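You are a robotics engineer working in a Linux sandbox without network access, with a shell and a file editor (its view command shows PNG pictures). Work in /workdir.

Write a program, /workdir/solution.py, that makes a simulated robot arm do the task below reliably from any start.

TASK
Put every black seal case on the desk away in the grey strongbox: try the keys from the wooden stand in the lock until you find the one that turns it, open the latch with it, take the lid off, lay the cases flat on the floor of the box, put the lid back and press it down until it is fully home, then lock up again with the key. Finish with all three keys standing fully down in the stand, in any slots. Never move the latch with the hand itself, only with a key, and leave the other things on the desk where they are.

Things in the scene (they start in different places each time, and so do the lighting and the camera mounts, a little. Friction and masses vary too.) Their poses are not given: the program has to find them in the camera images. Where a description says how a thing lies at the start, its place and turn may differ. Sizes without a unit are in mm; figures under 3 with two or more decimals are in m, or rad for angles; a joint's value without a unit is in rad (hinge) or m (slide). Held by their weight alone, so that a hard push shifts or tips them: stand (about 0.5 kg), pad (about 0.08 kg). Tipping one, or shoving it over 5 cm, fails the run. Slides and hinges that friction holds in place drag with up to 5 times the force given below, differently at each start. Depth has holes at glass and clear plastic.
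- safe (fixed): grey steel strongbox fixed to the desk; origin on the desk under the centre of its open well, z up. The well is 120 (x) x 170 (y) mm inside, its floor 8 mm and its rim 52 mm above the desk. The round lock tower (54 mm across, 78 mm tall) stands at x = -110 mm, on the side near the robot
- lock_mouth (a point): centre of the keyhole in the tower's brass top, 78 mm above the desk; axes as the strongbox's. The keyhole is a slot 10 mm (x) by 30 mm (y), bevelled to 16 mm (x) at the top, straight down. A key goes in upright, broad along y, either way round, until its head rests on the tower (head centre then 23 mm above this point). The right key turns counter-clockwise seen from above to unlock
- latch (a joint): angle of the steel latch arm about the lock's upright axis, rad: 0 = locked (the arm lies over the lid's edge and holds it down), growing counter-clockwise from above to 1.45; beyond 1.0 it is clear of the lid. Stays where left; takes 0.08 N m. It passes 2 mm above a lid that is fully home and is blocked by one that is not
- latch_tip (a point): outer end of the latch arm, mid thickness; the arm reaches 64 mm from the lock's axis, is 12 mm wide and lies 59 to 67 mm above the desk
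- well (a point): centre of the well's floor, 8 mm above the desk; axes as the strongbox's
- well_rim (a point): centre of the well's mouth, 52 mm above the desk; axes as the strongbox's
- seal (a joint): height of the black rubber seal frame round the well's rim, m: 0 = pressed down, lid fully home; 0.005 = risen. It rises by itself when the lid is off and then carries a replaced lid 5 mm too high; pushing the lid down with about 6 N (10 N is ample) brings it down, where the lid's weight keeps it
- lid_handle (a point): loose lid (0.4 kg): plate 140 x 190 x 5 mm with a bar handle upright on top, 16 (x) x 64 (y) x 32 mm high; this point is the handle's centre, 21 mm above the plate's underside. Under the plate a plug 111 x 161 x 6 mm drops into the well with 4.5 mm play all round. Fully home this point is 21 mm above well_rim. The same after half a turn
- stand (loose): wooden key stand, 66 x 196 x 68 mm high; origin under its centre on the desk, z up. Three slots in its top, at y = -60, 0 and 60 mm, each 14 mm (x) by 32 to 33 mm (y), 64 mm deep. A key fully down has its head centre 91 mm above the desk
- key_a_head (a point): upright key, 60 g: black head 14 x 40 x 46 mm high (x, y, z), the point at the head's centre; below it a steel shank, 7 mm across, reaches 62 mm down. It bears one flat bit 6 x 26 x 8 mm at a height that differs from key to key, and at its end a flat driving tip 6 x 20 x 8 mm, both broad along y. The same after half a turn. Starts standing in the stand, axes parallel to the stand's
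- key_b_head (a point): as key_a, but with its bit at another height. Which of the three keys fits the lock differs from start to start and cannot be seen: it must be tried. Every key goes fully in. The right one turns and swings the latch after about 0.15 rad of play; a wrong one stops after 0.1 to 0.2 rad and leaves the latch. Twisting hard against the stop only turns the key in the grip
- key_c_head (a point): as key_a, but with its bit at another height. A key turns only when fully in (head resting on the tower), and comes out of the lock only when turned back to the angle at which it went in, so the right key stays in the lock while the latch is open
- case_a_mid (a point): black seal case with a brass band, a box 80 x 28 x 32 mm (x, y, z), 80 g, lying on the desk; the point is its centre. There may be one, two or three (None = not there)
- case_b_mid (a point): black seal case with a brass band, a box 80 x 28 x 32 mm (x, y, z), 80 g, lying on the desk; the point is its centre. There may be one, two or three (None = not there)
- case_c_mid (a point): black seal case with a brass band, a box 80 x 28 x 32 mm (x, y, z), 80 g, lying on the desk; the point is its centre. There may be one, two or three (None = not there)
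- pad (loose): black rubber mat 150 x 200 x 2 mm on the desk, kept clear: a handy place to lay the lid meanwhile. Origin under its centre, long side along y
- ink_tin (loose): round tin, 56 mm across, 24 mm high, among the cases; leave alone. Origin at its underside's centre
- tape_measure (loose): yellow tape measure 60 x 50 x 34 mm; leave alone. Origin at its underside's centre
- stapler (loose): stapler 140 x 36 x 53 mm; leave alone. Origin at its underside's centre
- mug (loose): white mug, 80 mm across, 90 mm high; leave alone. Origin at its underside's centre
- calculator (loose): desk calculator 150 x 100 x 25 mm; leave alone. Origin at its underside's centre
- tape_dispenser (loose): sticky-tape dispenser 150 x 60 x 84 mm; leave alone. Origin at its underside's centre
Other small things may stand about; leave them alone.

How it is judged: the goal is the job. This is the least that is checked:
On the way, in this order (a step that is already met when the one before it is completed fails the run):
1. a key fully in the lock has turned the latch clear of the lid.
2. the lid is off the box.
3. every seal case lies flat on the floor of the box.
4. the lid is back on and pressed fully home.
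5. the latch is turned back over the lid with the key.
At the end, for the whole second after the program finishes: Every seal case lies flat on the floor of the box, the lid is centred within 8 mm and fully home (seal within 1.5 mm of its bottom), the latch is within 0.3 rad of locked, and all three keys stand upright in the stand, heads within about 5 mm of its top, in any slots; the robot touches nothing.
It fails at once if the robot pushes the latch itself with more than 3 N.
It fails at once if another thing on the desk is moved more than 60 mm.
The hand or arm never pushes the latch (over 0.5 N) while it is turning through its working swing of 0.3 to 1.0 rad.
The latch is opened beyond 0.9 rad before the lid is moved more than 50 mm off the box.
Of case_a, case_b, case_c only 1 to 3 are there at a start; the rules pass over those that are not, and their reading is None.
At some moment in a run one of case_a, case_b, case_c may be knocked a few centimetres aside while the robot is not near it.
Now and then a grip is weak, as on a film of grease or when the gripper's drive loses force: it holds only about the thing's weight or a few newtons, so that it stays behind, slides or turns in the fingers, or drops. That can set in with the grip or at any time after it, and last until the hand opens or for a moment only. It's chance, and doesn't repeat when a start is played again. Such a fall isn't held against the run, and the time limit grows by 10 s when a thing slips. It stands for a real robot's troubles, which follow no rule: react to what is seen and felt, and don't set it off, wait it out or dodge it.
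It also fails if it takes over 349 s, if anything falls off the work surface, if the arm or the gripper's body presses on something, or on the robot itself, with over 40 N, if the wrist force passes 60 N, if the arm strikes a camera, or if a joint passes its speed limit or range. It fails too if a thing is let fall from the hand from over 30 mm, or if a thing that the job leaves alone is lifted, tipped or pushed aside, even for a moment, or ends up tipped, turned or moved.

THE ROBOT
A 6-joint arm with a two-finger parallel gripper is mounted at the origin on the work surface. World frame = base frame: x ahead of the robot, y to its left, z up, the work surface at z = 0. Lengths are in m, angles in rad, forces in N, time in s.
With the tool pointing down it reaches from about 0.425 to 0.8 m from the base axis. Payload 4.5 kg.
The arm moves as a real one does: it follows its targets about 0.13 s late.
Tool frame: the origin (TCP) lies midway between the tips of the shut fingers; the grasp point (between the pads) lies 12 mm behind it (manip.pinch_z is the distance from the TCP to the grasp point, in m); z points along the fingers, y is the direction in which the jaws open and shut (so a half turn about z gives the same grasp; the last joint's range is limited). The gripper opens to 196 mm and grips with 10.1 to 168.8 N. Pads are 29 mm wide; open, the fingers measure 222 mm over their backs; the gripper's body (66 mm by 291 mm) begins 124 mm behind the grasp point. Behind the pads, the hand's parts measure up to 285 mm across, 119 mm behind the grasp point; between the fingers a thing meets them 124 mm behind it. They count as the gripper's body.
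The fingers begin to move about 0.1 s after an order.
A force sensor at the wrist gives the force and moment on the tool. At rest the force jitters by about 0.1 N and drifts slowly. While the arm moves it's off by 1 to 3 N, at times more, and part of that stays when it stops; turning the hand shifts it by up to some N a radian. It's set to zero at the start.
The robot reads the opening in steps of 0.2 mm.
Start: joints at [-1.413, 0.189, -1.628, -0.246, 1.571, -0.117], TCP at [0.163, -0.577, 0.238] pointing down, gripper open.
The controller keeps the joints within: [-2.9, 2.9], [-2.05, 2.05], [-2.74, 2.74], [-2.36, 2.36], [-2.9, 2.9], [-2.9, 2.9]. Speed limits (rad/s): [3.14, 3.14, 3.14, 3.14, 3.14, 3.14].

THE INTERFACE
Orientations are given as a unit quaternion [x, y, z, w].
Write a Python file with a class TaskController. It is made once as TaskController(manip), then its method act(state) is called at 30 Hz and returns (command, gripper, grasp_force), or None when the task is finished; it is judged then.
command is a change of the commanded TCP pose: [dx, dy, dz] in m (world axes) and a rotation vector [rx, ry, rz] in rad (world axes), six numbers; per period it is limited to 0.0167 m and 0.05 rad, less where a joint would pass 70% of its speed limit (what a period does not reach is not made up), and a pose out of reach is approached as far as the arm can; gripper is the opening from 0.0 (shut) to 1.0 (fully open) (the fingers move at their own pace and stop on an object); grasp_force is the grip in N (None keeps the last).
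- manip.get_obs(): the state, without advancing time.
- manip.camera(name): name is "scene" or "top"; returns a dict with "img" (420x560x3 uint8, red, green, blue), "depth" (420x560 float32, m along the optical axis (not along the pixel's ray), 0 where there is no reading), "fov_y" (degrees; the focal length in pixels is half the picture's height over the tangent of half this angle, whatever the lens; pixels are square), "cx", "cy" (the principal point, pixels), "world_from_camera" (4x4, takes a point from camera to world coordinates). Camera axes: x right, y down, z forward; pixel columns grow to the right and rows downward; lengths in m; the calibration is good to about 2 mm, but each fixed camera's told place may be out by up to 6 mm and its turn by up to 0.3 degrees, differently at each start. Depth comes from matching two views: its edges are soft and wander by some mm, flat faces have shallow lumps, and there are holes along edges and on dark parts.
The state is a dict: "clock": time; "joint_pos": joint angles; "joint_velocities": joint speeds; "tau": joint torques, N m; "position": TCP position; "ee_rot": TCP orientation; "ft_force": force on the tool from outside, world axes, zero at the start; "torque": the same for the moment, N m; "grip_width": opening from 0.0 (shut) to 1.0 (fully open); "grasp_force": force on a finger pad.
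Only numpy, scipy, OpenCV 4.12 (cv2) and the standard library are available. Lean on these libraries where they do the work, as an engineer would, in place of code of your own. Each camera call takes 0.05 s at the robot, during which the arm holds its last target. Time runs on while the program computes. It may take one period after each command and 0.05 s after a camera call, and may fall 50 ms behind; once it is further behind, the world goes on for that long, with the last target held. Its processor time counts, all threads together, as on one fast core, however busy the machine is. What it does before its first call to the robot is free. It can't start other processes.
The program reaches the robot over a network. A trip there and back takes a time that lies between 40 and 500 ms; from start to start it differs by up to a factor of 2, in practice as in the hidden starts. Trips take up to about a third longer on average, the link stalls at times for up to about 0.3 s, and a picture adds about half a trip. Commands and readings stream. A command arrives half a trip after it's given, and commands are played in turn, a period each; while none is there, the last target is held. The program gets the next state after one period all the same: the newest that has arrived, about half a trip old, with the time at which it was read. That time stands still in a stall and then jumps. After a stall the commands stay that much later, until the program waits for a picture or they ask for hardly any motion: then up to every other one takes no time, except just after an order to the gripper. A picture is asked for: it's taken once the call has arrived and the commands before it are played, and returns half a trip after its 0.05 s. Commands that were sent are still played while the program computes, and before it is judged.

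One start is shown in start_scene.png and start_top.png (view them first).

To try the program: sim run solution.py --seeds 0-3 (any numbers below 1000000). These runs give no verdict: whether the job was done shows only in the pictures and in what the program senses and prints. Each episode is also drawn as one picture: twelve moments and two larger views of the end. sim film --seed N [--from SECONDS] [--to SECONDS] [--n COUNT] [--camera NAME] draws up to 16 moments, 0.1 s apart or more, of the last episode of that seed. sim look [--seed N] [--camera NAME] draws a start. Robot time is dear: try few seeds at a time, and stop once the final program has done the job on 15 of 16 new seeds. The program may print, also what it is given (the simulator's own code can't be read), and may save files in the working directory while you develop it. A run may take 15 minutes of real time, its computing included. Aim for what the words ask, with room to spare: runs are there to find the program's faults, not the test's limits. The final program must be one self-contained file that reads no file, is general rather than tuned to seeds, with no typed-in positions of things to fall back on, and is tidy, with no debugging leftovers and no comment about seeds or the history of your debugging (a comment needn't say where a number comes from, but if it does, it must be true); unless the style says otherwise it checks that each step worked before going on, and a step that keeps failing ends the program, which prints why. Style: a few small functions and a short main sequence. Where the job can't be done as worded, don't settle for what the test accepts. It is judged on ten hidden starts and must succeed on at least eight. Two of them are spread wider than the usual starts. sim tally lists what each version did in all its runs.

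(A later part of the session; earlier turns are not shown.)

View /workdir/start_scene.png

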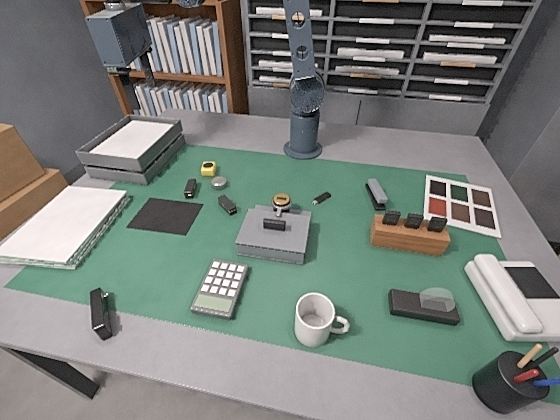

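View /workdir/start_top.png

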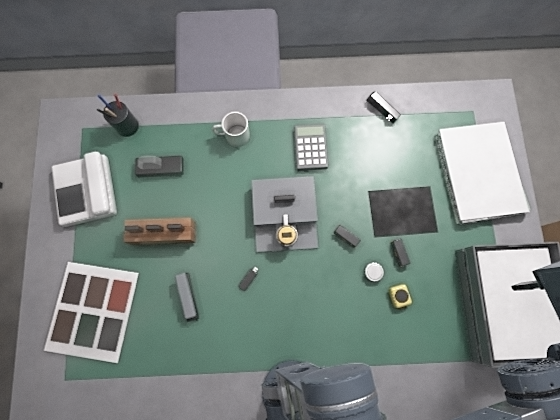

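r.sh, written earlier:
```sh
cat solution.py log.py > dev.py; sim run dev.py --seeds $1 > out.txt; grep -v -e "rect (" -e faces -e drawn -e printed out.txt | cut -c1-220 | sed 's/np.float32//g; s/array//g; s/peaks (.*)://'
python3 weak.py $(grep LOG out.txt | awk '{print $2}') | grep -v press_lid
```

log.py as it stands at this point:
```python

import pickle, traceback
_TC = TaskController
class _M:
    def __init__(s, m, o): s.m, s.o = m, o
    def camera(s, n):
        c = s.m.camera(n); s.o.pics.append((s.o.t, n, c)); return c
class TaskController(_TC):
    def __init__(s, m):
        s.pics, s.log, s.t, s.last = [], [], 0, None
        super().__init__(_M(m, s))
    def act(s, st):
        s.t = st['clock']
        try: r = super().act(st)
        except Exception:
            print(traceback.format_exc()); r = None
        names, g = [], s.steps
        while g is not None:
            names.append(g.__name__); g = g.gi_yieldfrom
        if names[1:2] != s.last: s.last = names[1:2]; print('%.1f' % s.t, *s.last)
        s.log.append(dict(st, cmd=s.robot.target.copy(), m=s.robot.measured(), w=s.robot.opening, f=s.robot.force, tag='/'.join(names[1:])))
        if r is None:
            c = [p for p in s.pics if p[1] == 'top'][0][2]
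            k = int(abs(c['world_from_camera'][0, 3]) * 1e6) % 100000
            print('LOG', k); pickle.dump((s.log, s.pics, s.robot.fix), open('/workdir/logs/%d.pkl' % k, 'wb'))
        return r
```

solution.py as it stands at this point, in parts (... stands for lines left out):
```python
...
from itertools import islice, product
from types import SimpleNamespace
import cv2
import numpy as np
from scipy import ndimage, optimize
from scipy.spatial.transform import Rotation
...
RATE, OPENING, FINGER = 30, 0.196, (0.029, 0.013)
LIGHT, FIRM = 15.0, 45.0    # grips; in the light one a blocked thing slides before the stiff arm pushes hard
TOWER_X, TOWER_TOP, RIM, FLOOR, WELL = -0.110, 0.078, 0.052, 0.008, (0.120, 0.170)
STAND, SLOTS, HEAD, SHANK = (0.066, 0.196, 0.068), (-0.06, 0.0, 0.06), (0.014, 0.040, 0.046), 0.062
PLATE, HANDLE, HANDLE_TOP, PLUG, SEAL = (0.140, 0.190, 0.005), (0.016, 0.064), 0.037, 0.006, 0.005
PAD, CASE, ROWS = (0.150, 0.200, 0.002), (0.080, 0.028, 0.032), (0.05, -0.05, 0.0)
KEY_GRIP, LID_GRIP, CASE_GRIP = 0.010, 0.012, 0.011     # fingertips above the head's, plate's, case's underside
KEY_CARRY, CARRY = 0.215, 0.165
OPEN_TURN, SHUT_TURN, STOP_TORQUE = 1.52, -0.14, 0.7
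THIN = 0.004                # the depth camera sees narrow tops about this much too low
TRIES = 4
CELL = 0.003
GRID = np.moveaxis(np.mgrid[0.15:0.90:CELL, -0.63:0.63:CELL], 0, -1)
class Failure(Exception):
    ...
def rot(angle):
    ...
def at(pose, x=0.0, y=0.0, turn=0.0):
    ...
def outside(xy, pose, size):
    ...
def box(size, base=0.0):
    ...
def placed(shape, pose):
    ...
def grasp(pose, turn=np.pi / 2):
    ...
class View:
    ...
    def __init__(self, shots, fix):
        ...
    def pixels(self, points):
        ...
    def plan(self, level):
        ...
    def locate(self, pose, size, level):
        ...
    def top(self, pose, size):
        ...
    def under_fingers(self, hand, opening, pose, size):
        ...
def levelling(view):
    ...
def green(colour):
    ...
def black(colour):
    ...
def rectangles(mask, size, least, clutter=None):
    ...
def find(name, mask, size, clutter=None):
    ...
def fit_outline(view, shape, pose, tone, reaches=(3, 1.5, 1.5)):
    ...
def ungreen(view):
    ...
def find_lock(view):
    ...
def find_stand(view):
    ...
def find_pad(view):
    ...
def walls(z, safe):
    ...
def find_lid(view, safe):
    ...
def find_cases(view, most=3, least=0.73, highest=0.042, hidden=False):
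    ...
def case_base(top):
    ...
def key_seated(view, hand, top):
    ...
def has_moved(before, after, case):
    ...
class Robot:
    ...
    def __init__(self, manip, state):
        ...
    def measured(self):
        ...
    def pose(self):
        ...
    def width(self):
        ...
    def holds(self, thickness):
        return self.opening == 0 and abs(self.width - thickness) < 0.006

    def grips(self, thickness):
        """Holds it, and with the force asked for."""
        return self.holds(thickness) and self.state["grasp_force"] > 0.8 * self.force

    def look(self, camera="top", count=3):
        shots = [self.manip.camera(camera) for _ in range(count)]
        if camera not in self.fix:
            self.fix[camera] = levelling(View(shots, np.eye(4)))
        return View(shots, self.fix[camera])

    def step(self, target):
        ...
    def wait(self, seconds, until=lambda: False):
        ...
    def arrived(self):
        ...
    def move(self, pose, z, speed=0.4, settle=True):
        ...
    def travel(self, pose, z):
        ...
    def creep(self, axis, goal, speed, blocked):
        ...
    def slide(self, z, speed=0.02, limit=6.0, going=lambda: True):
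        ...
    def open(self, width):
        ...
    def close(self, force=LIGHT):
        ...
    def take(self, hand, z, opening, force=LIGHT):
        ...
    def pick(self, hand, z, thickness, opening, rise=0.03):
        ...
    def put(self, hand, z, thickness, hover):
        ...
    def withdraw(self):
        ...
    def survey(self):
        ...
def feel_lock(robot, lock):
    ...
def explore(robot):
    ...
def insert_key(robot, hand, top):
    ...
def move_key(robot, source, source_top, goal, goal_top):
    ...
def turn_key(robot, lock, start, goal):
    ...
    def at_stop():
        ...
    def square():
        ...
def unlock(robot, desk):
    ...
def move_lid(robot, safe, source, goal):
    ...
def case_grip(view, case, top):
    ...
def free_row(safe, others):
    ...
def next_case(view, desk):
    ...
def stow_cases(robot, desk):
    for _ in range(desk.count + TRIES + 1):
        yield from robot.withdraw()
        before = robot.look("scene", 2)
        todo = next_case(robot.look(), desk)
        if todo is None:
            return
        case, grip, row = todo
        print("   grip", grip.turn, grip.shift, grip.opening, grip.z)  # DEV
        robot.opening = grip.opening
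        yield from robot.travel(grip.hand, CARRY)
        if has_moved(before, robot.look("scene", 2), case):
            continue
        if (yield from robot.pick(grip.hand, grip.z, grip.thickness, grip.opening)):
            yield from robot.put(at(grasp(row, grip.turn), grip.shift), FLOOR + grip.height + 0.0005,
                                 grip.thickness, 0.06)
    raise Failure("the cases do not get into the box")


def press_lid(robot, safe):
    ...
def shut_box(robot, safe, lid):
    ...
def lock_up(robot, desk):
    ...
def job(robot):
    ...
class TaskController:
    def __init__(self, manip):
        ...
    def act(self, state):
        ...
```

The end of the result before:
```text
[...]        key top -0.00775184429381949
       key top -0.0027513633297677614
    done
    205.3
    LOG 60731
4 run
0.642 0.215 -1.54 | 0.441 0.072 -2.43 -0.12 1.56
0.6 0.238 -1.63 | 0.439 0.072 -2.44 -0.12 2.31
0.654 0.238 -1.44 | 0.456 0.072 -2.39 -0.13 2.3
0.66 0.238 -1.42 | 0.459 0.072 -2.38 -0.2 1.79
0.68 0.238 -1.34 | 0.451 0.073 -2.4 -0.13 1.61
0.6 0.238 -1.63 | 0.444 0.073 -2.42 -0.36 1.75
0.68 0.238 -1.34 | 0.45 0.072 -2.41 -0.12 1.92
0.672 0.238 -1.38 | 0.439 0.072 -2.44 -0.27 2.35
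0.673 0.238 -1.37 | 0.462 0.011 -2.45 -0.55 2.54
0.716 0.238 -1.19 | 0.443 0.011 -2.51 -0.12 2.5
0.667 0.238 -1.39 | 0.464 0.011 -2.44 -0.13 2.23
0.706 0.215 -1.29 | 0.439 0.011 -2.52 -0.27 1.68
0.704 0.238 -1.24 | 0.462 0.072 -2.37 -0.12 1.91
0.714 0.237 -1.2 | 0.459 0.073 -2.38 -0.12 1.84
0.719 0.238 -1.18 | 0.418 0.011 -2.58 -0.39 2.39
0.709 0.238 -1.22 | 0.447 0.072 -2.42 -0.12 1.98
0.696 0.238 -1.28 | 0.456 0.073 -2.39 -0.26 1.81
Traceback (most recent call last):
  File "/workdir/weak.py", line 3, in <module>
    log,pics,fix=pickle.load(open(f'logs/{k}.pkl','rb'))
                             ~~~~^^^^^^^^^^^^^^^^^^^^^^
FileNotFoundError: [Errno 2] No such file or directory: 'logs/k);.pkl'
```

```bash
cd /workdir; sed -i 's/^TRIES = 4/TRIES = 6/; s/range(desk.count + TRIES + 1)/range(desk.count + TRIES)/' solution.py; cp solution.py work.py; grep -v "# DEV" work.py > solution.py
sed -i 's/cat solution.py/cat work.py/' r.sh ri.sh; sed -i "s/pickle.dump((s.log, s.pics,/pickle.dump((s.log, s.pics[:3] + s.pics[3:][-20:],/" log.py
cat > inj.py <<'E'

_pick, _put, _n = Robot.pick, Robot.put, {'key': 0, 'lid': 0}
def pick(self, hand, z, thickness, opening, rise=0.03):
    if thickness == HEAD[0]:
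        _n['key'] += 1
        if _n['key'] == 1:
            print('   INJECT key stays behind'); yield from self.take(hand, z, opening); yield from self.open(.03)
            yield from self.move(hand, z + .05); yield from self.close(); return False
        if _n['key'] in (2, 3):
            print('   INJECT key hangs low'); yield from self.take(hand, z, opening); yield from self.open(.03)
            z += 0.02
    return (yield from _pick(self, hand, z, thickness, opening, rise))
def put(self, hand, z, thickness, hover):
    if thickness == HANDLE[0]:
        _n['lid'] += 1
        if _n['lid'] == 2: print('   INJECT lid off centre'); hand = at(hand, 0.009)
    return (yield from _put(self, hand, z, thickness, hover))
Robot.pick, Robot.put = pick, put
E
rm -f logs/*; bash ri.sh 3,17; cat solution.py
```

```text
seed 3: ran (241.19 s, 2.64 s of it while the program computed)
   {'wrist_N': 35.49, 'joint_speed': 0.4}
    0.0 explore
       INJECT key stays behind
    16.6 unlock
       key top -0.04598335717915367
       key top -0.002319843721798512
       INJECT key hangs low
       blocked at 0.1079 goal 0.0885 [-5.02873659  1.47798362 13.68058501] 0.013926473282442746 15.00748559832573 48.1333
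       blocked at 0.1074 goal 0.0885 [-3.21939448  0.36798739 12.78600783] 0.013926473282442746 15.115026086568832 50.1667
       blocked at 0.1065 goal 0.0885 [-3.46616606  3.62597441  7.71507493] 0.013926473282442746 15.027584731578827 52.6
       blocked at 0.106 goal 0.0885 [-2.09831108 -2.77087306 11.33568223] 0.013926473282442746 15.007227212190628 55.4333
       blocked at 0.1055 goal 0.0885 [-2.46037862  3.84092804 11.86182044] 0.013926473282442746 15.021775960922241 58.0
       blocked at 0.1045 goal 0.0885 [-1.71130385 -0.69735761 11.47290569] 0.013926473282442746 15.005553960800171 60.9
       key top -0.004342267958764648
       turn 1.52 False 0.0 0.0034195423476148907 0.013926473282442746 14.346225410699844
       turn 1.52 False 0.24 -0.868972687829079 0.01374792875318066 45.14527916908264
       INJECT key hangs low
       blocked at 0.098 goal 0.0785 [-2.3659589  -0.84389847  7.02514145] 0.013926473282442746 14.998385310173035 87.25
       blocked at 0.098 goal 0.0785 [-1.14848931 -2.81259516  8.40312194] 0.013926473282442746 15.005847662687302 90.3833
       blocked at 0.098 goal 0.0785 [-3.05738928 -0.52671907  8.49144773] 0.013926473282442746 15.113156586885452 93.3167
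       blocked at 0.0979 goal 0.0785 [-1.77771232 -3.63439298  9.62473967] 0.013926473282442746 14.937019497156143 96.3833
       blocked at 0.0979 goal 0.0785 [-1.88080267  1.99433657  7.84008363] 0.013926473282442746 14.995766133069992 99.4167
       blocked at 0.0979 goal 0.0785 [-2.63779058 -1.34262459  8.71035352] 0.013926473282442746 14.87170860171318 102.5833
       key top -0.0025449477378767654
       turn 1.52 True 1.5 -0.11963937557484504 0.01374792875318066 45.00873148441315
    133.3 move_lid
    144.4 stow_cases
       cases [([-224, -262,  991,   29])]
       grip 0 -0.02 0.052000000000000005 0.011
       moved 0.0
       cases [([  0,  51, -17,  38])]
    168.3 shut_box
       INJECT lid off centre
       blocked at 0.0725 goal 0.06899999999999999 [-1.48171144  3.1912343   3.84484963] 0.015890463104325698 15.003274530172348 180.2583
       blocked at 0.0923 goal 0.08879999999999999 [-7.98352673  1.79981926 13.68962875] 0.0005356335877862595 6.918976148881484 188.9583
       pressed 0.09226166780998829 [-8.74254346  1.84439023 17.95201237]
       lid (([ 0.55019238, -0.01936127,  0.04785225]), (0.056053393)) 0.012
       blocked at 0.0699 goal 0.06899999999999999 [-4.20758002 -1.41690898  5.32964887] 0.015890463104325698 15.001817643642426 204.9917
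       pressed 0.08925200102008965 [-6.38684639  1.01375321 10.35451033]
    213.4 lock_up
       turn -0.14 True -0.12 0.15278210386873975 0.01374792875318066 44.9044793844223
    222.1 move_key
    232.4 survey
       key top -0.002451393705374935
       key top -0.005948221668988826
       key top -0.0040208698006932025
    done
    238.8
    LOG 75237
seed 17: ran (230.13 s, 2.56 s of it while the program computed)
   {'wrist_N': 28.61, 'joint_speed': 0.39}
    0.0 explore
       INJECT key stays behind
    15.2 unlock
       key top -0.04407128835192191
       key top -0.00399137249714758
       INJECT key hangs low
       blocked at 0.1079 goal 0.0885 [-1.44139145  0.66555337  9.36758849] 0.013926473282442746 14.998067915439606 44.6333
       blocked at 0.1081 goal 0.0885 [-1.5030516  -1.64952276 11.26117791] 0.013926473282442746 15.017814338207245 46.8333
       blocked at 0.1074 goal 0.0885 [-0.72302688  1.09107893  8.12595344] 0.013926473282442746 15.00636801123619 50.2
       blocked at 0.1081 goal 0.0885 [-2.26840539 -0.17867069  8.00549401] 0.013926473282442746 15.004804283380508 53.2
       blocked at 0.1071 goal 0.0885 [-3.56777717  4.87907823 13.33919734] 0.013926473282442746 15.044366419315338 56.8333
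       blocked at 0.1066 goal 0.0885 [-2.72669529 -0.92729251 12.02439147] 0.013926473282442746 15.015289038419724 59.3
       key top -0.0029667985400187585
       turn 1.52 False 0.24 -0.8543334917651223 0.01374792875318066 45.129355788230896
       INJECT key hangs low
       blocked at 0.098 goal 0.0785 [-1.34207801  0.24528695  7.09856679] 0.013926473282442746 15.002870857715607 82.2833
       blocked at 0.0979 goal 0.0785 [-2.48370283 -1.40656648  9.06597046] 0.013926473282442746 15.033136010169983 84.8833
       blocked at 0.0979 goal 0.0785 [-1.86284947  0.05809738  7.93416864] 0.013926473282442746 15.00137910246849 87.5167
       blocked at 0.0979 goal 0.0785 [-1.43492457 -4.09748789  9.10656457] 0.013926473282442746 15.001595467329025 90.85
       blocked at 0.098 goal 0.0785 [-2.91798759  2.14657075  8.27100084] 0.013926473282442746 15.00668540596962 93.6833
       blocked at 0.0979 goal 0.0785 [-1.26103326 -0.45702312  7.5622416 ] 0.013926473282442746 15.001951307058334 96.55
       key top -0.004828098130465933
       turn 1.52 True 1.51 -0.12097713340665237 0.01374792875318066 45.008604526519775
    125.1 move_lid
    135.7 stow_cases
       cases [([-136, -227,  899,   31])]
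       grip 0 0 0.052000000000000005 0.011
       moved 0.00847457627118644
       cases [([-1, 50, 30, 40])]
    159.1 shut_box
       INJECT lid off centre
       blocked at 0.0722 goal 0.06899999999999999 [-3.50702111  2.95197287  5.97820479] 0.015890463104325698 15.007272809743881 170.4583
       blocked at 0.0923 goal 0.08879999999999999 [-8.81433266  2.03936455 14.11337985] 0.0005356335877862595 7.157583892549155 178.9583
       pressed 0.092329256952992 [-3.10282943  1.34257443 10.90141192]
       lid (([ 0.57833343, -0.025884  , -0.06093232]), (0.056941338)) 0.012036033163229473
       blocked at 0.0708 goal 0.06903603316322947 [-4.42401938 -0.53671776  5.46699836] 0.015890463104325698 15.00176265835762 194.8917
       pressed 0.08926428185085894 [-4.90695786  1.10415123  6.48203292]
    203.6 lock_up
       turn -0.14 True -0.12 0.10211663868881127 0.01374792875318066 44.999109506607056
    212.2 move_key
    222.0 survey
       key top -0.005701260684104023
       key top -0.0018691366088856437
       key top -0.004358561258943683
    done
    228.1
    LOG 88790
2 run
75237 weak 24.1-30.1 unlock/move_key/pick/close/wait gf [0. 0. 0. 0. 0. 0. 0. 0. 0.] w [0.5 0.5 0.5 0.5 0.5 0.5 0.5 0.5 0.5]
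75237 weak 189.5-193.9 shut_box/move_lid/survey/withdraw/move gf [9. 0. 0. 0. 0. 0. 0. 0. 0.] w [0.5 0.5 0.5 0.5 0.5 0.5 0.5 0.5 0.5]
88790 weak 22.4-28.0 unlock/move_key/pick/close/wait gf [0. 0. 0. 0. 0. 0. 0. 0.] w [0.5 0.5 0.5 0.5 0.5 0.5 0.5 0.5]
"""Unlock the strongbox, put the seal cases in it, lock it again and return the keys.

Poses on the desk are (x, y, yaw). The steps are generators that yield one arm command per period.
"""
from itertools import islice, product
from types import SimpleNamespace

import cv2
import numpy as np
from scipy import ndimage, optimize
from scipy.spatial.transform import Rotation

cv2.setNumThreads(1)

RATE, OPENING, FINGER = 30, 0.196, (0.029, 0.013)
LIGHT, FIRM = 15.0, 45.0    # grips; in the light one a blocked thing slides before the stiff arm pushes hard
TOWER_X, TOWER_TOP, RIM, FLOOR, WELL = -0.110, 0.078, 0.052, 0.008, (0.120, 0.170)
STAND, SLOTS, HEAD, SHANK = (0.066, 0.196, 0.068), (-0.06, 0.0, 0.06), (0.014, 0.040, 0.046), 0.062
PLATE, HANDLE, HANDLE_TOP, PLUG, SEAL = (0.140, 0.190, 0.005), (0.016, 0.064), 0.037, 0.006, 0.005
PAD, CASE, ROWS = (0.150, 0.200, 0.002), (0.080, 0.028, 0.032), (0.05, -0.05, 0.0)
KEY_GRIP, LID_GRIP, CASE_GRIP = 0.010, 0.012, 0.011     # fingertips above the head's, plate's, case's underside
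KEY_CARRY, CARRY = 0.215, 0.165
OPEN_TURN, SHUT_TURN, STOP_TORQUE = 1.52, -0.14, 0.7
THIN = 0.004                # the depth camera sees narrow tops about this much too low
TRIES = 6
CELL = 0.003
GRID = np.moveaxis(np.mgrid[0.15:0.90:CELL, -0.63:0.63:CELL], 0, -1)


class Failure(Exception):
    """A step that cannot be done."""


# ---------------------------------------------------------------- geometry

def rot(angle):
    c, s = np.cos(angle), np.sin(angle)
    return np.array([[c, -s], [s, c]])


def at(pose, x=0.0, y=0.0, turn=0.0):
    """A pose given in the axes of another."""
    return np.r_[pose[:2] + rot(pose[2]) @ (x, y), pose[2] + turn]


def outside(xy, pose, size):
    """How far points lie outside a rectangle (negative inside)."""
    return (abs((xy - pose[:2]) @ rot(pose[2])) - np.array(size[:2]) / 2).max(-1)


def box(size, base=0.0):
    """The corners of a box that stands at the given height."""
    return np.array(list(product((-0.5, 0.5), (-0.5, 0.5), (0, 1)))) * size + (0, 0, base)


def placed(shape, pose):
    return np.c_[shape[:, :2] @ rot(pose[2]).T + pose[:2], shape[:, 2]]


def grasp(pose, turn=np.pi / 2):
    """The hand's pose for a thing, by default with the jaws along its x. Of the two half turns it takes
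    the one that leaves the last joint room to turn a key."""
    azimuth = np.arctan2(pose[1], pose[0])
    last_joint = (azimuth - pose[2] - turn + 0.45) % np.pi - 0.45
    return np.r_[pose[:2], azimuth - last_joint]


# ---------------------------------------------------------------- seeing

class View:
    """The mean of a few pictures from one camera; fix corrects the camera's told pose."""

    def __init__(self, shots, fix):
        self.shots = shots
        self.img = np.mean([s["img"] for s in shots], axis=0, dtype=np.float32)
        depths = np.array([s["depth"] for s in shots])
        depth = depths.sum(0) / np.maximum((depths > 0).sum(0), 1)
        self.focal = depth.shape[0] / 2 / np.tan(np.radians(shots[0]["fov_y"]) / 2)
        self.centre = np.array([shots[0]["cx"], shots[0]["cy"]])
        self.pose = fix @ shots[0]["world_from_camera"]
        v, u = np.nonzero(depth)
        rays = np.c_[(np.c_[u, v] - self.centre) / self.focal, np.ones(len(u))]
        self.points = rays * depth[v, u, None] @ self.pose[:3, :3].T + self.pose[:3, 3]
        self.z = np.full(depth.shape, np.nan, np.float32)
        self.z[v, u] = self.points[:, 2]

    def pixels(self, points):
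        local = (points - self.pose[:3, 3]) @ self.pose[:3, :3]
        return local[..., :2] / local[..., 2:] * self.focal + self.centre

    def plan(self, level):
        """Colour and height on GRID, with things at the given level in their true places."""
        uv = self.pixels(np.dstack([GRID, np.full(GRID.shape[:2], level)])).astype(np.float32)
        return cv2.remap(self.img, uv, None, cv2.INTER_LINEAR), cv2.remap(self.z, uv, None, cv2.INTER_NEAREST)

    def locate(self, pose, size, level):
        """The true pose and the top of a thing that was found in the plan of the given level."""
        top = np.nanpercentile(self.plan(level)[1][outside(GRID, pose, size) < -0.002], 75)
        eye = self.pose[:3, 3]
        return np.r_[eye[:2] + (pose[:2] - eye[:2]) * (eye[2] - top) / (eye[2] - level), pose[2]], top

    def top(self, pose, size):
        """The height of what stands in a rectangle."""
        z = self.points[outside(self.points[:, :2], pose, size) < 0, 2]
        return np.percentile(z, 90) if len(z) else np.nan

    def under_fingers(self, hand, opening, pose, size):
        """The height of what the open fingers would come down on, the thing between them apart."""
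        xy, footprint = self.points[:, :2], np.add(FINGER, 0.010)
        hit = np.minimum(*(outside(xy, at(hand, y=side * (opening + FINGER[1]) / 2), footprint) for side in (-1, 1)))
        z = self.points[(hit < 0) & (outside(xy, pose, size) > 0.009), 2]
        return np.percentile(z, 96) if len(z) else 0.0


def levelling(view):
    """The correction of a camera's tilt and height that puts the desk at z = 0."""
    p = view.points[::5]
    p = p[(abs(p - (0.55, 0, 0)) < (0.3, 0.5, 0.02)).all(1)]
    plane = optimize.least_squares(lambda c: p[:, :2] @ c[:2] + c[2] - p[:, 2], np.zeros(3),
                                   loss="cauchy", f_scale=0.002).x
    fix, eye = np.eye(4), view.pose[:3, 3]
    fix[:3, :3] = Rotation.from_rotvec([-plane[1], plane[0], 0]).as_matrix()
    fix[:3, 3] = eye - fix[:3, :3] @ eye - (0, 0, eye[:2] @ plane[:2] + plane[2])
    return fix


def green(colour):
    return colour[..., 1] > 1.15 * colour[..., 0] + 2


def black(colour):
    """Dark and not green, with allowance for glare."""
    light = colour.max(-1)
    return (light < np.maximum(125, 0.8 * cv2.medianBlur(light.astype(np.uint8), 101))) & ~green(colour)


def rectangles(mask, size, least, clutter=None):
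    """Yield the rough poses of rectangles that fill the mask and have no clutter round them, best first."""
    clutter = mask if clutter is None else clutter
    half = int(np.hypot(*size[:2]) / 2 / CELL) + 4
    cells = np.moveaxis(np.mgrid[-half:half + 1, -half:half + 1], 0, -1) * CELL
    yaws, scores = np.radians(np.arange(-90, 90, 6)), []
    for yaw in yaws:
        out = outside(cells, np.array([0, 0, yaw]), size)
        inner, ring = out <= 0, (out > 0.003) & (out < 0.010)
        scores.append(cv2.filter2D(mask.astype(np.float32), -1, inner / inner.sum())
                      - cv2.filter2D(clutter.astype(np.float32), -1, ring / ring.sum()))
    best, score = np.argmax(scores, 0), np.max(scores, 0)
    while score.max() > least:
        cell = np.unravel_index(score.argmax(), score.shape)
        pose = np.r_[GRID[cell], yaws[best[cell]]]
        score[outside(GRID, pose, size) < min(size[:2]) / 3] = 0
        yield pose


def find(name, mask, size, clutter=None):
    for pose in rectangles(mask, size, 0.5, clutter):
        return pose
    raise Failure(f"cannot see the {name}")


def fit_outline(view, shape, pose, tone, reaches=(3, 1.5, 1.5)):
    """Refine a convex shape's pose so that its outline lies on the edges where tone falls outwards."""
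    for reach in reaches:
        corners = view.pixels(placed(shape, pose))
        hull = cv2.convexHull(corners.astype(np.float32), returnPoints=False)[:, 0]
        samples = []
        for a, b in zip(hull, np.roll(hull, -1)):
            du, dv = corners[b] - corners[a]
            length = np.hypot(du, dv)
            samples += [np.r_[shape[a] + (shape[b] - shape[a]) * k / length, dv / length, -du / length]
                        for k in np.arange(length % 1 / 2 + 0.5, length)]
        points, normals = np.hsplit(np.array(samples), [3])
        steps, uv = np.arange(-reach, reach + 0.01, 0.125), view.pixels(placed(points, pose))
        inner, outer = (ndimage.map_coordinates(
            tone, (uv[:, None] + (steps[:, None] + side) * normals[:, None]).T[::-1], order=1).T
            for side in (-0.6, 0.6))
        fall = ndimage.gaussian_filter1d(inner - outer, 3, axis=1, mode="nearest")
        edges = uv + steps[fall.argmax(1), None] * normals
        weights = np.clip(fall.max(1) / np.median(fall.max(1)), 0, 1)
< truncated lines 284-440 >
...s])
            if blocked() or stalled > 1.5 * RATE:
                return False
            target = self.target.copy()
            if lead < 0.3 * speed + 0.0005:
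                target[axis] += np.clip(goal - target[axis], -speed / RATE, speed / RATE)
            stalled = stalled + 1 if target[axis] == self.target[axis] else 0
            yield self.step(target)
        return True

    def slide(self, z, speed=0.02, limit=6.0, going=lambda: True):
        """Move straight up or down to z. Stop and return False when the force against the move passes
        the limit or going() ends."""
        rest, sign = self.state["ft_force"][2], np.sign(self.target[2] - z)
        if (yield from self.creep(2, z, speed,
                                  lambda: sign * (self.state["ft_force"][2] - rest) > limit or not going())):
            return True
        yield from self.move(self.pose, self.measured()[2] if going() else self.target[2])
        return False

    def open(self, width):
        self.opening = width
        yield from self.wait(2.0, lambda: abs(self.width - width) < 0.001)

    def close(self, force=LIGHT):
        """Shut the fingers and wait until they have stopped."""
        start, last = self.width, np.inf
        self.opening, self.force = 0.0, force
        yield from self.wait(1.0, lambda: self.width < start - 0.001)
        while self.width < last - 0.0003:
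            last = self.width
            yield from self.wait(0.15)

    def take(self, hand, z, opening, force=LIGHT):
        """Go to a thing, unless the hand is there already, come down round it and grip it."""
        self.opening = opening
        if np.linalg.norm(self.pose[:2] - hand[:2]) > 0.008:
            yield from self.travel(hand, CARRY)
        yield from self.open(opening)
        yield from self.move(hand, z, 0.15)
        yield from self.close(force)

    def pick(self, hand, z, thickness, opening, rise=0.03):
        """Grip a thing and lift it by rise. If the grip gives way, put it back and grip it again.
        False if the hand is empty."""
        self.force = LIGHT
        for _ in range(TRIES):
            if not self.grips(thickness):
                yield from self.take(hand, z, opening)
            if (yield from self.slide(z + rise, 0.05, 12.0, lambda: self.grips(thickness))):
                return True
            yield from self.slide(z, going=lambda: self.holds(thickness))
            if not self.holds(thickness):
                return False
            yield from self.open(opening)
        raise Failure("a thing does not come up with the hand")

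    def put(self, hand, z, thickness, hover):
        """Carry the held thing to a place, lower it gently from hover above z and let go. False if it was lost."""
        yield from self.travel(hand, CARRY)
        if self.holds(thickness):
            yield from self.move(hand, z + hover)
            yield from self.slide(z, going=lambda: self.holds(thickness))
        held = self.holds(thickness)
        yield from self.open(self.width + 0.006)
        return held

    def withdraw(self):
        """Leave the cameras a clear view of the desk."""
        yield from self.move(self.pose, max(CARRY, self.target[2]), settle=False)
        yield from self.travel(self.home[[0, 1, 3]], self.home[2])

    def survey(self):
        yield from self.withdraw()
        return self.look()


# ---------------------------------------------------------------- the steps

def feel_lock(robot, lock):
    """Touch the tower's top from four sides to find its centre in the arm's own coordinates."""
    for turn in (0, np.pi / 2):
        hand, faces = grasp(lock, turn), []
        jaws = rot(hand[2])[:, 1]
        robot.opening = 0.11
        yield from robot.travel(hand, TOWER_TOP + 0.03)
        yield from robot.move(hand, TOWER_TOP - 0.006, 0.1)
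        for side in (-1, 1):
            yield from robot.move(at(hand, y=-side * 0.014), TOWER_TOP - 0.006)
            yield from robot.close(10.1)
            faces.append((robot.state["position"][:2] - lock[:2]) @ jaws + side * robot.width / 2)
            yield from robot.open(0.11)
        if not 0.04 < faces[1] - faces[0] < 0.06:
            raise Failure("the lock tower is not where it was seen")
        lock = lock + np.r_[jaws * np.mean(faces), 0]
    return lock


def explore(robot):
    """Find everything, with the top camera's place corrected by touch."""
    view = robot.look()
    seen = find_lock(view)
    lock = yield from feel_lock(robot, seen)
    robot.fix["top"][:2, 3] += (lock - seen)[:2]
    view = View(view.shots, robot.fix["top"])
    safe, cases = at(lock, -TOWER_X), find_cases(view)
    if not cases:
        raise Failure("cannot see a seal case")
    others = (view.plan(CASE[2])[1] > 0.016) & (outside(GRID, safe, WELL) > 0.01)
    for pose, _ in cases:
        others &= outside(GRID, pose, CASE) > 0.015
    return SimpleNamespace(lock=lock, safe=safe, stand=find_stand(view), pad=find_pad(view), count=len(cases),
                           others=ndimage.binary_dilation(others))


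def insert_key(robot, hand, top):
    """Carry the key to a slot or the lock, feel for the way in and let go. Returns the sideways shift
    with which it went in, or None if it is not certain to be in."""
    home, stops = top + KEY_GRIP + 0.0005, {}
    yield from robot.travel(hand, KEY_CARRY)
    yield from robot.move(hand, home + SHANK + 0.025)
    for shift in (0, -0.0025, 0.0025, -0.005, 0.005):
        yield from robot.move(at(hand, shift), robot.target[2])
        arrived = yield from robot.slide(home, going=lambda: robot.holds(HEAD[0]))
        if not robot.holds(HEAD[0]):
            return None
        if arrived or (not stops and robot.target[2] < home + 0.012):
            yield from robot.open(0.03)
            return shift
        stops[shift] = robot.target[2] - home
        yield from robot.move(robot.pose, robot.target[2] + 0.006)
    # Stopped early everywhere: a key that has slid down in the fingers rests on its head that much sooner.
    shift = min(stops, key=lambda s: stops[s] + 2 * abs(s))
    if stops[shift] > SHANK - 0.012:
        raise Failure("the key does not go in")
    yield from robot.move(at(hand, shift), robot.target[2])
    yield from robot.slide(home, going=lambda: robot.holds(HEAD[0]))
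    yield from robot.open(0.03)
    return None


def move_key(robot, source, source_top, goal, goal_top):
    """Move a key between the stand and the lock. Returns the sideways shift with which it went in."""
    for _ in range(TRIES):
        if (yield from robot.pick(source, source_top + KEY_GRIP, HEAD[0], 0.038, SHANK + 0.005)):
            shift = yield from insert_key(robot, goal, goal_top)
            if shift is not None:
                return shift
        view = yield from robot.survey()
        if key_seated(view, goal, goal_top):
            return 0.0
        if not key_seated(view, source, source_top):
            raise Failure("a key has fallen and stands neither in the stand nor in the lock")
    raise Failure("a key keeps slipping")


def turn_key(robot, lock, start, goal):
    """Turn the key in the lock between two angles, gripping anew if the grip gives way. Returns the angle
    it got to: short of the goal if it met a stop."""
    hand, angle, sign = grasp(lock), start, np.sign(goal - start)

    def at_stop():
        return -sign * robot.state["torque"][2] > STOP_TORQUE

    def square():
        return robot.grips(HEAD[0]) and robot.width < HEAD[0] + 0.002

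    for _ in range(TRIES):
        yield from robot.take(at(hand, turn=angle), TOWER_TOP + KEY_GRIP, 0.036, FIRM)
        if not robot.holds(HEAD[0]) and robot.width < HEAD[0]:
            raise Failure("there is no key in the lock")
        arrived = yield from robot.creep(3, hand[2] + goal, 0.5, lambda: at_stop() or not square())
        angle = robot.measured()[3] - hand[2]
        if at_stop() or (arrived and square()):
            return angle
        yield from robot.open(0.036)
        angle = np.clip(angle - sign * 0.15, *sorted((start, goal)))
    raise Failure("the key keeps twisting in the fingers")


def unlock(robot, desk):
    """Try the keys in turn. Returns the hand's pose at the slot of the one that stays in the open lock."""
    hand = grasp(desk.lock)
    for y in SLOTS:
        slot = grasp(at(desk.stand, y=y))
        shift = yield from move_key(robot, slot, STAND[2], hand, TOWER_TOP)
        error = at(slot, -shift) - slot     # a key off centre in the hand means the stand was seen that far out
        desk.stand, slot = desk.stand + error, slot + error
        if (yield from turn_key(robot, desk.lock, 0.0, OPEN_TURN)) > OPEN_TURN - 0.2:
            yield from robot.open(0.036)
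            return slot
        yield from robot.move(hand, robot.target[2])
        yield from move_key(robot, hand, TOWER_TOP, slot, STAND[2])
    raise Failure("no key turns the lock")


def move_lid(robot, safe, source, goal):
    """Move the lid between two places, each (pose, height of the plate). Look for it if source is None."""
    for _ in range(TRIES):
        grip = LID_GRIP
        if source is None:
            view = yield from robot.survey()
            source = find_lid(view, safe)
            grip = max(grip, view.under_fingers(grasp(source[0]), 0.04, source[0], HANDLE) + 0.003 - source[1])
        if ((yield from robot.pick(grasp(source[0]), source[1] + grip, HANDLE[0], 0.04))
                and (yield from robot.put(grasp(goal[0]), goal[1] + grip, HANDLE[0], 0.03))):
            return
        source = None
    raise Failure("the lid keeps slipping")


def case_grip(view, case, top):
    """The first of the ways to grip a case that leaves the fingers room, or None."""
    ways = [(0, shift, CASE[1], gap) for gap in (0.024, 0.012) for shift in (0, 0.02, -0.02)]
    ways.append((np.pi / 2, 0, CASE[0], 0.016))
    for height, (turn, shift, thickness, gap) in product((CASE_GRIP, CASE_GRIP + 0.01), ways):
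        hand, z = at(grasp(case, turn), shift), case_base(top) + height
        if view.under_fingers(hand, thickness + gap, case, CASE) < z - 0.002:
            return SimpleNamespace(hand=hand, z=z, height=height, turn=turn, shift=shift,
                                   thickness=thickness, opening=thickness + gap)
    return None


def free_row(safe, others):
    """A place in the well with room for a case and the fingers beside it, or None."""
    taken = GRID[np.any([outside(GRID, pose, CASE) < 0 for pose in others + [at(safe, TOWER_X)]], axis=0)]
    for y in (*ROWS, *np.arange(-0.052, 0.053, 0.002)):
        if outside(taken, at(safe, y=y), (CASE[0] + 0.008, CASE[1] + 0.032)).min() > 0:
            return at(safe, y=y)
    return None


def next_case(view, desk):
    """The case to move next, its grip and its place in the well; None when all lie flat in the well."""
    _, z = view.plan(CASE[2])
    lid = (outside(GRID, desk.pad, HANDLE) < 0.008) | ((outside(GRID, desk.pad, PLATE) < 0.01) & (z < 0.024))
    cases = find_cases(view, desk.count, 0.35, 0.1, desk.others | walls(z, desk.safe) | lid)
    if len(cases) < desk.count:
        raise Failure("a case has gone out of sight")
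    stowed = [outside(pose[:2], desk.safe, WELL) < 0 and top < FLOOR + CASE[2] + 0.007 for pose, top in cases]
    if all(stowed):
        return None
    # A stowed case is moved only to make room, the one furthest out of its row first.
    astray = [min(outside(placed(box(CASE), pose)[:, :2], at(desk.safe, y=y), (1, CASE[1])).max() for y in ROWS)
              for pose, _ in cases]
    for k in sorted(range(desk.count), key=lambda k: -astray[k] if stowed[k] else -np.inf):
        grip = case_grip(view, *cases[k])
        row = free_row(desk.safe, [pose for j, (pose, _) in enumerate(cases) if j != k])
        if grip and row is not None:
            return cases[k][0], grip, row
    raise Failure("there is no room for the fingers round a case or in the box")


def stow_cases(robot, desk):
    for _ in range(desk.count + TRIES):
        yield from robot.withdraw()
        before = robot.look("scene", 2)
        todo = next_case(robot.look(), desk)
        if todo is None:
            return
        case, grip, row = todo
        robot.opening = grip.opening
        yield from robot.travel(grip.hand, CARRY)
        if has_moved(before, robot.look("scene", 2), case):
            continue
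        if (yield from robot.pick(grip.hand, grip.z, grip.thickness, grip.opening)):
            yield from robot.put(at(grasp(row, grip.turn), grip.shift), FLOOR + grip.height + 0.0005,
                                 grip.thickness, 0.06)
    raise Failure("the cases do not get into the box")


def press_lid(robot, safe):
    """Press on the handle with shut fingers. True if it goes down to the height of a lid that is home."""
    top = RIM + HANDLE_TOP
    yield from robot.take(grasp(safe), top + 0.03, 0.036)
    yield from robot.move(robot.pose, top + SEAL + PLUG + 0.003)
    yield from robot.slide(top - 0.0002, 0.003, 14.0)
    yield from robot.wait(0.3)
    return robot.measured()[2] < top + 0.001


def shut_box(robot, safe, lid):
    for _ in range(TRIES):
        yield from move_lid(robot, safe, lid, (safe, RIM + SEAL))
        if (yield from press_lid(robot, safe)):
            return
        lid = None
    raise Failure("the lid does not go home")


def lock_up(robot, desk):
    for _ in range(TRIES):
        angle = yield from turn_key(robot, desk.lock, OPEN_TURN, SHUT_TURN)
        if angle < 0.0:
            yield from robot.move(grasp(desk.lock), robot.target[2])
            return
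        yield from turn_key(robot, desk.lock, angle, OPEN_TURN)
        yield from robot.open(0.036)
        yield from shut_box(robot, desk.safe, None)
    raise Failure("the latch is blocked")


def job(robot):
    desk = yield from explore(robot)
    lid_aside = desk.pad, PAD[2] + PLUG
    slot = yield from unlock(robot, desk)
    yield from move_lid(robot, desk.safe, (desk.safe, RIM), lid_aside)
    yield from stow_cases(robot, desk)
    yield from shut_box(robot, desk.safe, lid_aside)
    yield from lock_up(robot, desk)
    yield from move_key(robot, grasp(desk.lock), TOWER_TOP, slot, STAND[2])
    view = yield from robot.survey()
    if not all(key_seated(view, grasp(at(desk.stand, y=y)), STAND[2]) for y in SLOTS):
        raise Failure("a key is not fully down in the stand")


class TaskController:
    def __init__(self, manip):
        self.manip, self.robot, self.steps = manip, None, None

    def act(self, state):
        if self.robot is None:
            self.robot = Robot(self.manip, state)
            self.steps = job(self.robot)
        self.robot.state = state
        try:
            return next(self.steps), self.robot.opening / OPENING, self.robot.force
        except StopIteration:
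            print("done")
        except Failure as failure:
            print(f"stopped: {failure}")
        return None
```

```bash
cd /workdir; python3 - <<'E'
s=open('solution.py').read()
def rep(a,b):
    global s
    assert s.count(a)==1,a
    s=s.replace(a,b)
rep('''            if not self.holds(thickness):
                return False
            yield from self.open(opening)
''','''            held = self.holds(thickness)
            self.report("the grip gave way while lifting" if held else "the thing stayed behind")
            yield from self.open(opening)
            if not held:
                return False
''')
rep('''        held = self.holds(thickness)
        yield from self.open(self.width + 0.006)''','''        held = self.holds(thickness)
        if not held:
            self.report("the thing fell from the hand")
        yield from self.open(self.width + 0.006)''')
rep('''    def look(self,''','''    def report(self, event):
        print(f"{self.state['clock']:.0f} s: {event}")

    def look(self,''')
rep('''            return None
        if arrived or''','''            robot.report("the key fell from the hand")
            return None
        if arrived or''')
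rep('''        stops[shift] = robot''','''        robot.report("the key stopped early")
        stops[shift] = robot''')
rep('''        yield from robot.open(0.036)
        angle = np.clip''','''        robot.report("the grip gave way while turning the key")
        yield from robot.open(0.036)
        angle = np.clip''')
rep('''case):
            continue''','''case):
            robot.report("the case has moved")
            continue''')
rep('''        lid = None
''','''        robot.report("the lid is not home")
        lid = None
''')
rep('''    taken = GRID[np.any([outside(GRID, pose, CASE) < 0 for pose in others + [at(safe, TOWER_X)]], axis=0)]''','''    taken = [GRID[outside(GRID, pose, CASE) < 0] for pose in others]''')
rep('''        if outside(taken, at(safe, y=y), (CASE[0] + 0.008, CASE[1] + 0.032)).min() > 0:''','''        if all(outside(cells, at(safe, y=y), (CASE[0] + 0.008, CASE[1] + 0.032)).min() > 0 for cells in taken):''')
rep('''    if all(stowed):
''','''    print(f"{sum(stowed)} of {desk.count} cases lie in the box")
    if all(stowed):
''')
rep('''        yield from turn_key(robot, desk.lock, angle, OPEN_TURN)''','''        robot.report("the latch met the lid")
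        yield from turn_key(robot, desk.lock, angle, OPEN_TURN)''')
rep('''            yield from robot.open(0.036)
            return slot''','''            robot.report("the latch is open")
            yield from robot.open(0.036)
            return slot''')
open('solution.py','w').write(s)
E
sed -n 186,300p solution.py; sim run solution.py --seeds 100-107 | tee f1.txt | grep -v printed | sed 's/peaks (.*)://'
```

```text

def ungreen(view):
    """A tone that sets things off from the green desk, in light and shadow alike."""
    return (view.img[..., 0] - view.img[..., 1]) / (view.img.sum(-1) + 30)


def find_lock(view):
    """The keyhole, with the axes of the shut strongbox."""
    _, z = view.plan(RIM + PLATE[2])
    lid = fit_outline(view, box(PLATE, RIM), find("strongbox", abs(z - 0.065) < 0.03, PLATE), ungreen(view))
    mouth = fit_outline(view, box((0.016, 0.030, 0), TOWER_TOP), at(lid, TOWER_X), -view.img[..., 0], (2, 1))
    return np.r_[mouth[:2], lid[2]]


def find_stand(view):
    """The mean of two fits: the whole outline by colour and the top face by brightness."""
    colour, z = view.plan(STAND[2])
    rough = find("key stand", (abs(z - 0.085) < 0.035) & ~green(colour), STAND, ~(z < 0.035))
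    whole = fit_outline(view, box(STAND), rough, ungreen(view))
    return (whole + fit_outline(view, box((*STAND[:2], 0), STAND[2]), whole, view.img[..., 0], (1.5, 1))) / 2


def find_pad(view):
    colour, z = view.plan(PAD[2])
    return fit_outline(view, box(PAD), find("pad", black(colour) & ~(z > 0.012), PAD), -view.img[..., 1])


def walls(z, safe):
    """Where a plan shows the bare walls of the well."""
    return (abs(outside(GRID, safe, WELL) - 0.004) < 0.012) & ~(z > RIM + 0.012)


def find_lid(view, safe):
    """The lid's pose and the height of its plate, wherever it lies: a bar that stands up from a grey plate."""
    colour, z = view.plan(0.04)
    bar = cv2.morphologyEx(cv2.medianBlur(np.nan_to_num(z), 3), cv2.MORPH_TOPHAT, np.ones((15, 15))) > 0.014
    handle = find("lid", bar & (z < 0.12) & ~walls(z, safe), HANDLE, bar | green(colour) | (z < 0.005))
    lid, top = view.locate(handle, HANDLE, 0.04)
    base = max(top + THIN - HANDLE_TOP, PLUG)
    return fit_outline(view, box(PLATE, base), lid, view.img[..., 0], (4, 2, 1.5, 1)), base


def find_cases(view, most=3, least=0.73, highest=0.042, hidden=False):
    """The (pose, top) of the cases within reach, by their shape, as glare can turn them light grey.
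    hidden marks the places where there is something else."""
    _, z = view.plan(CASE[2])
    raised = ~(z < 0.016) & np.logical_not(hidden)
    mask, cases = raised & (z < highest) & (np.linalg.norm(GRID, axis=-1) < 0.85), []
    for rough in islice(rectangles(mask, CASE, least, raised), most):
        pose, top = view.locate(rough, CASE, CASE[2])
        if case_base(top) == 0:
            pose = fit_outline(view, box(CASE), pose, -view.img[..., 1], (2, 1.5, 1))
        else:       # in the well it does not stand out by brightness
            pose = fit_outline(view, box((*CASE[:2], 0), top), pose, np.nan_to_num(view.z, nan=top), (1.5, 1.5))
        cases.append((pose, top))
    return cases


def case_base(top):
    return top - CASE[2] if top > CASE[2] + 0.003 else 0.0


def key_seated(view, hand, top):
    return abs(view.top(hand, HEAD[1::-1]) + THIN - top - HEAD[2]) < 0.011


def has_moved(before, after, case):
    """Whether two views from the scene camera differ round a case, the hand above it apart."""
    old, new = (view.plan(CASE[2])[1][outside(GRID, case, CASE) < 0.015] for view in (before, after))
    return np.mean((abs(new - old) > 0.014) & (new < 0.06)) > 0.07


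# ---------------------------------------------------------------- moving

class Robot:
    """The arm's targets, its newest state and its cameras. The hand always points down."""

    def __init__(self, manip, state):
        self.manip, self.state = manip, state
        self.target = self.measured()
        self.home = self.target.copy()
        self.opening, self.force, self.fix = OPENING, LIGHT, {}

    def measured(self):
        x_axis = Rotation.from_quat(self.state["ee_rot"]).as_matrix()[:, 0]
        expected = self.state["joint_pos"][0] - self.state["joint_pos"][5]
        yaw = expected + (np.arctan2(x_axis[1], x_axis[0]) - expected + np.pi) % (2 * np.pi) - np.pi
        return np.r_[self.state["position"], yaw]

    @property
    def pose(self):
        return self.target[[0, 1, 3]]

    @property
    def width(self):
        return self.state["grip_width"] * OPENING

    def holds(self, thickness):
        return self.opening == 0 and abs(self.width - thickness) < 0.006

    def grips(self, thickness):
        """Holds it, and with the force asked for."""
        return self.holds(thickness) and self.state["grasp_force"] > 0.8 * self.force

    def report(self, event):
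        print(f"{self.state['clock']:.0f} s: {event}")

    def look(self, camera="top", count=3):
        shots = [self.manip.camera(camera) for _ in range(count)]
        if camera not in self.fix:
            self.fix[camera] = levelling(View(shots, np.eye(4)))
        return View(shots, self.fix[camera])

    def step(self, target):
        change, self.target = target - self.target, target
seed 100: ran (215.94 s, 3.25 s of it while the program computed)
   {'wrist_N': 28.61, 'joint_speed': 0.47}
    51 s: the grip gave way while lifting
    64 s: the grip gave way while turning the key
    68 s: the grip gave way while lifting
    96 s: the latch is open
    0 of 3 cases lie in the box
    1 of 3 cases lie in the box
    2 of 3 cases lie in the box
    3 of 3 cases lie in the box
    done
seed 101: ran (117.28 s, 2.12 s of it while the program computed)
   {'wrist_N': 28.02, 'joint_speed': 0.46}
    35 s: the latch is open
    0 of 1 cases lie in the box
    1 of 1 cases lie in the box
    done
seed 102: ran (131.04 s, 2.73 s of it while the program computed)
   {'wrist_N': 28.26, 'joint_speed': 0.39}
    34 s: the latch is open
    0 of 2 cases lie in the box
    1 of 2 cases lie in the box
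    2 of 2 cases lie in the box
    done
seed 103: ran (193.94 s, 2.66 s of it while the program computed)
   {'wrist_N': 30.03, 'joint_speed': 0.46}
    88 s: the latch is open
    0 of 2 cases lie in the box
    1 of 2 cases lie in the box
    2 of 2 cases lie in the box
    done
seed 104: ran (115.08 s, 2.59 s of it while the program computed)
   {'wrist_N': 28.84, 'joint_speed': 0.39}
    35 s: the latch is open
    0 of 1 cases lie in the box
    1 of 1 cases lie in the box
    done
seed 105: ran (220.12 s, 2.92 s of it while the program computed)
   {'wrist_N': 32.84, 'joint_speed': 0.46}
    61 s: the grip gave way while lifting
    67 s: the grip gave way while lifting
    97 s: the latch is open
    0 of 3 cases lie in the box
    1 of 3 cases lie in the box
    2 of 3 cases lie in the box
    3 of 3 cases lie in the box
    done
seed 106: ran (180.94 s, 3.02 s of it while the program computed)
   {'wrist_N': 28.16, 'joint_speed': 0.46}
    59 s: the latch is open
    0 of 3 cases lie in the box
    1 of 3 cases lie in the box
    2 of 3 cases lie in the box
    3 of 3 cases lie in the box
    done
seed 107: ran (229.04 s, 3.56 s of it while the program computed)
   {'wrist_N': 28.89, 'joint_speed': 0.45}
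    31 s: the grip gave way while turning the key
    56 s: the grip gave way while turning the key
    57 s: the grip gave way while turning the key
    87 s: the latch is open
    0 of 3 cases lie in the box
    1 of 3 cases lie in the box
    2 of 3 cases lie in the box
    3 of 3 cases lie in the box
    180 s: the lid is not home
    done
seed 100 drawn, picture: /workdir/pics/film_44_100.png
seed 101 drawn, picture: /workdir/pics/film_44_101.png
seed 102 drawn, picture: /workdir/pics/film_44_102.png
seed 103 drawn, picture: /workdir/pics/film_44_103.png
seed 104 drawn, picture: /workdir/pics/film_44_104.png
seed 105 drawn, picture: /workdir/pics/film_44_105.png
seed 106 drawn, picture: /workdir/pics/film_44_106.png
seed 107 drawn, picture: /workdir/pics/film_44_107.png
8 run
```

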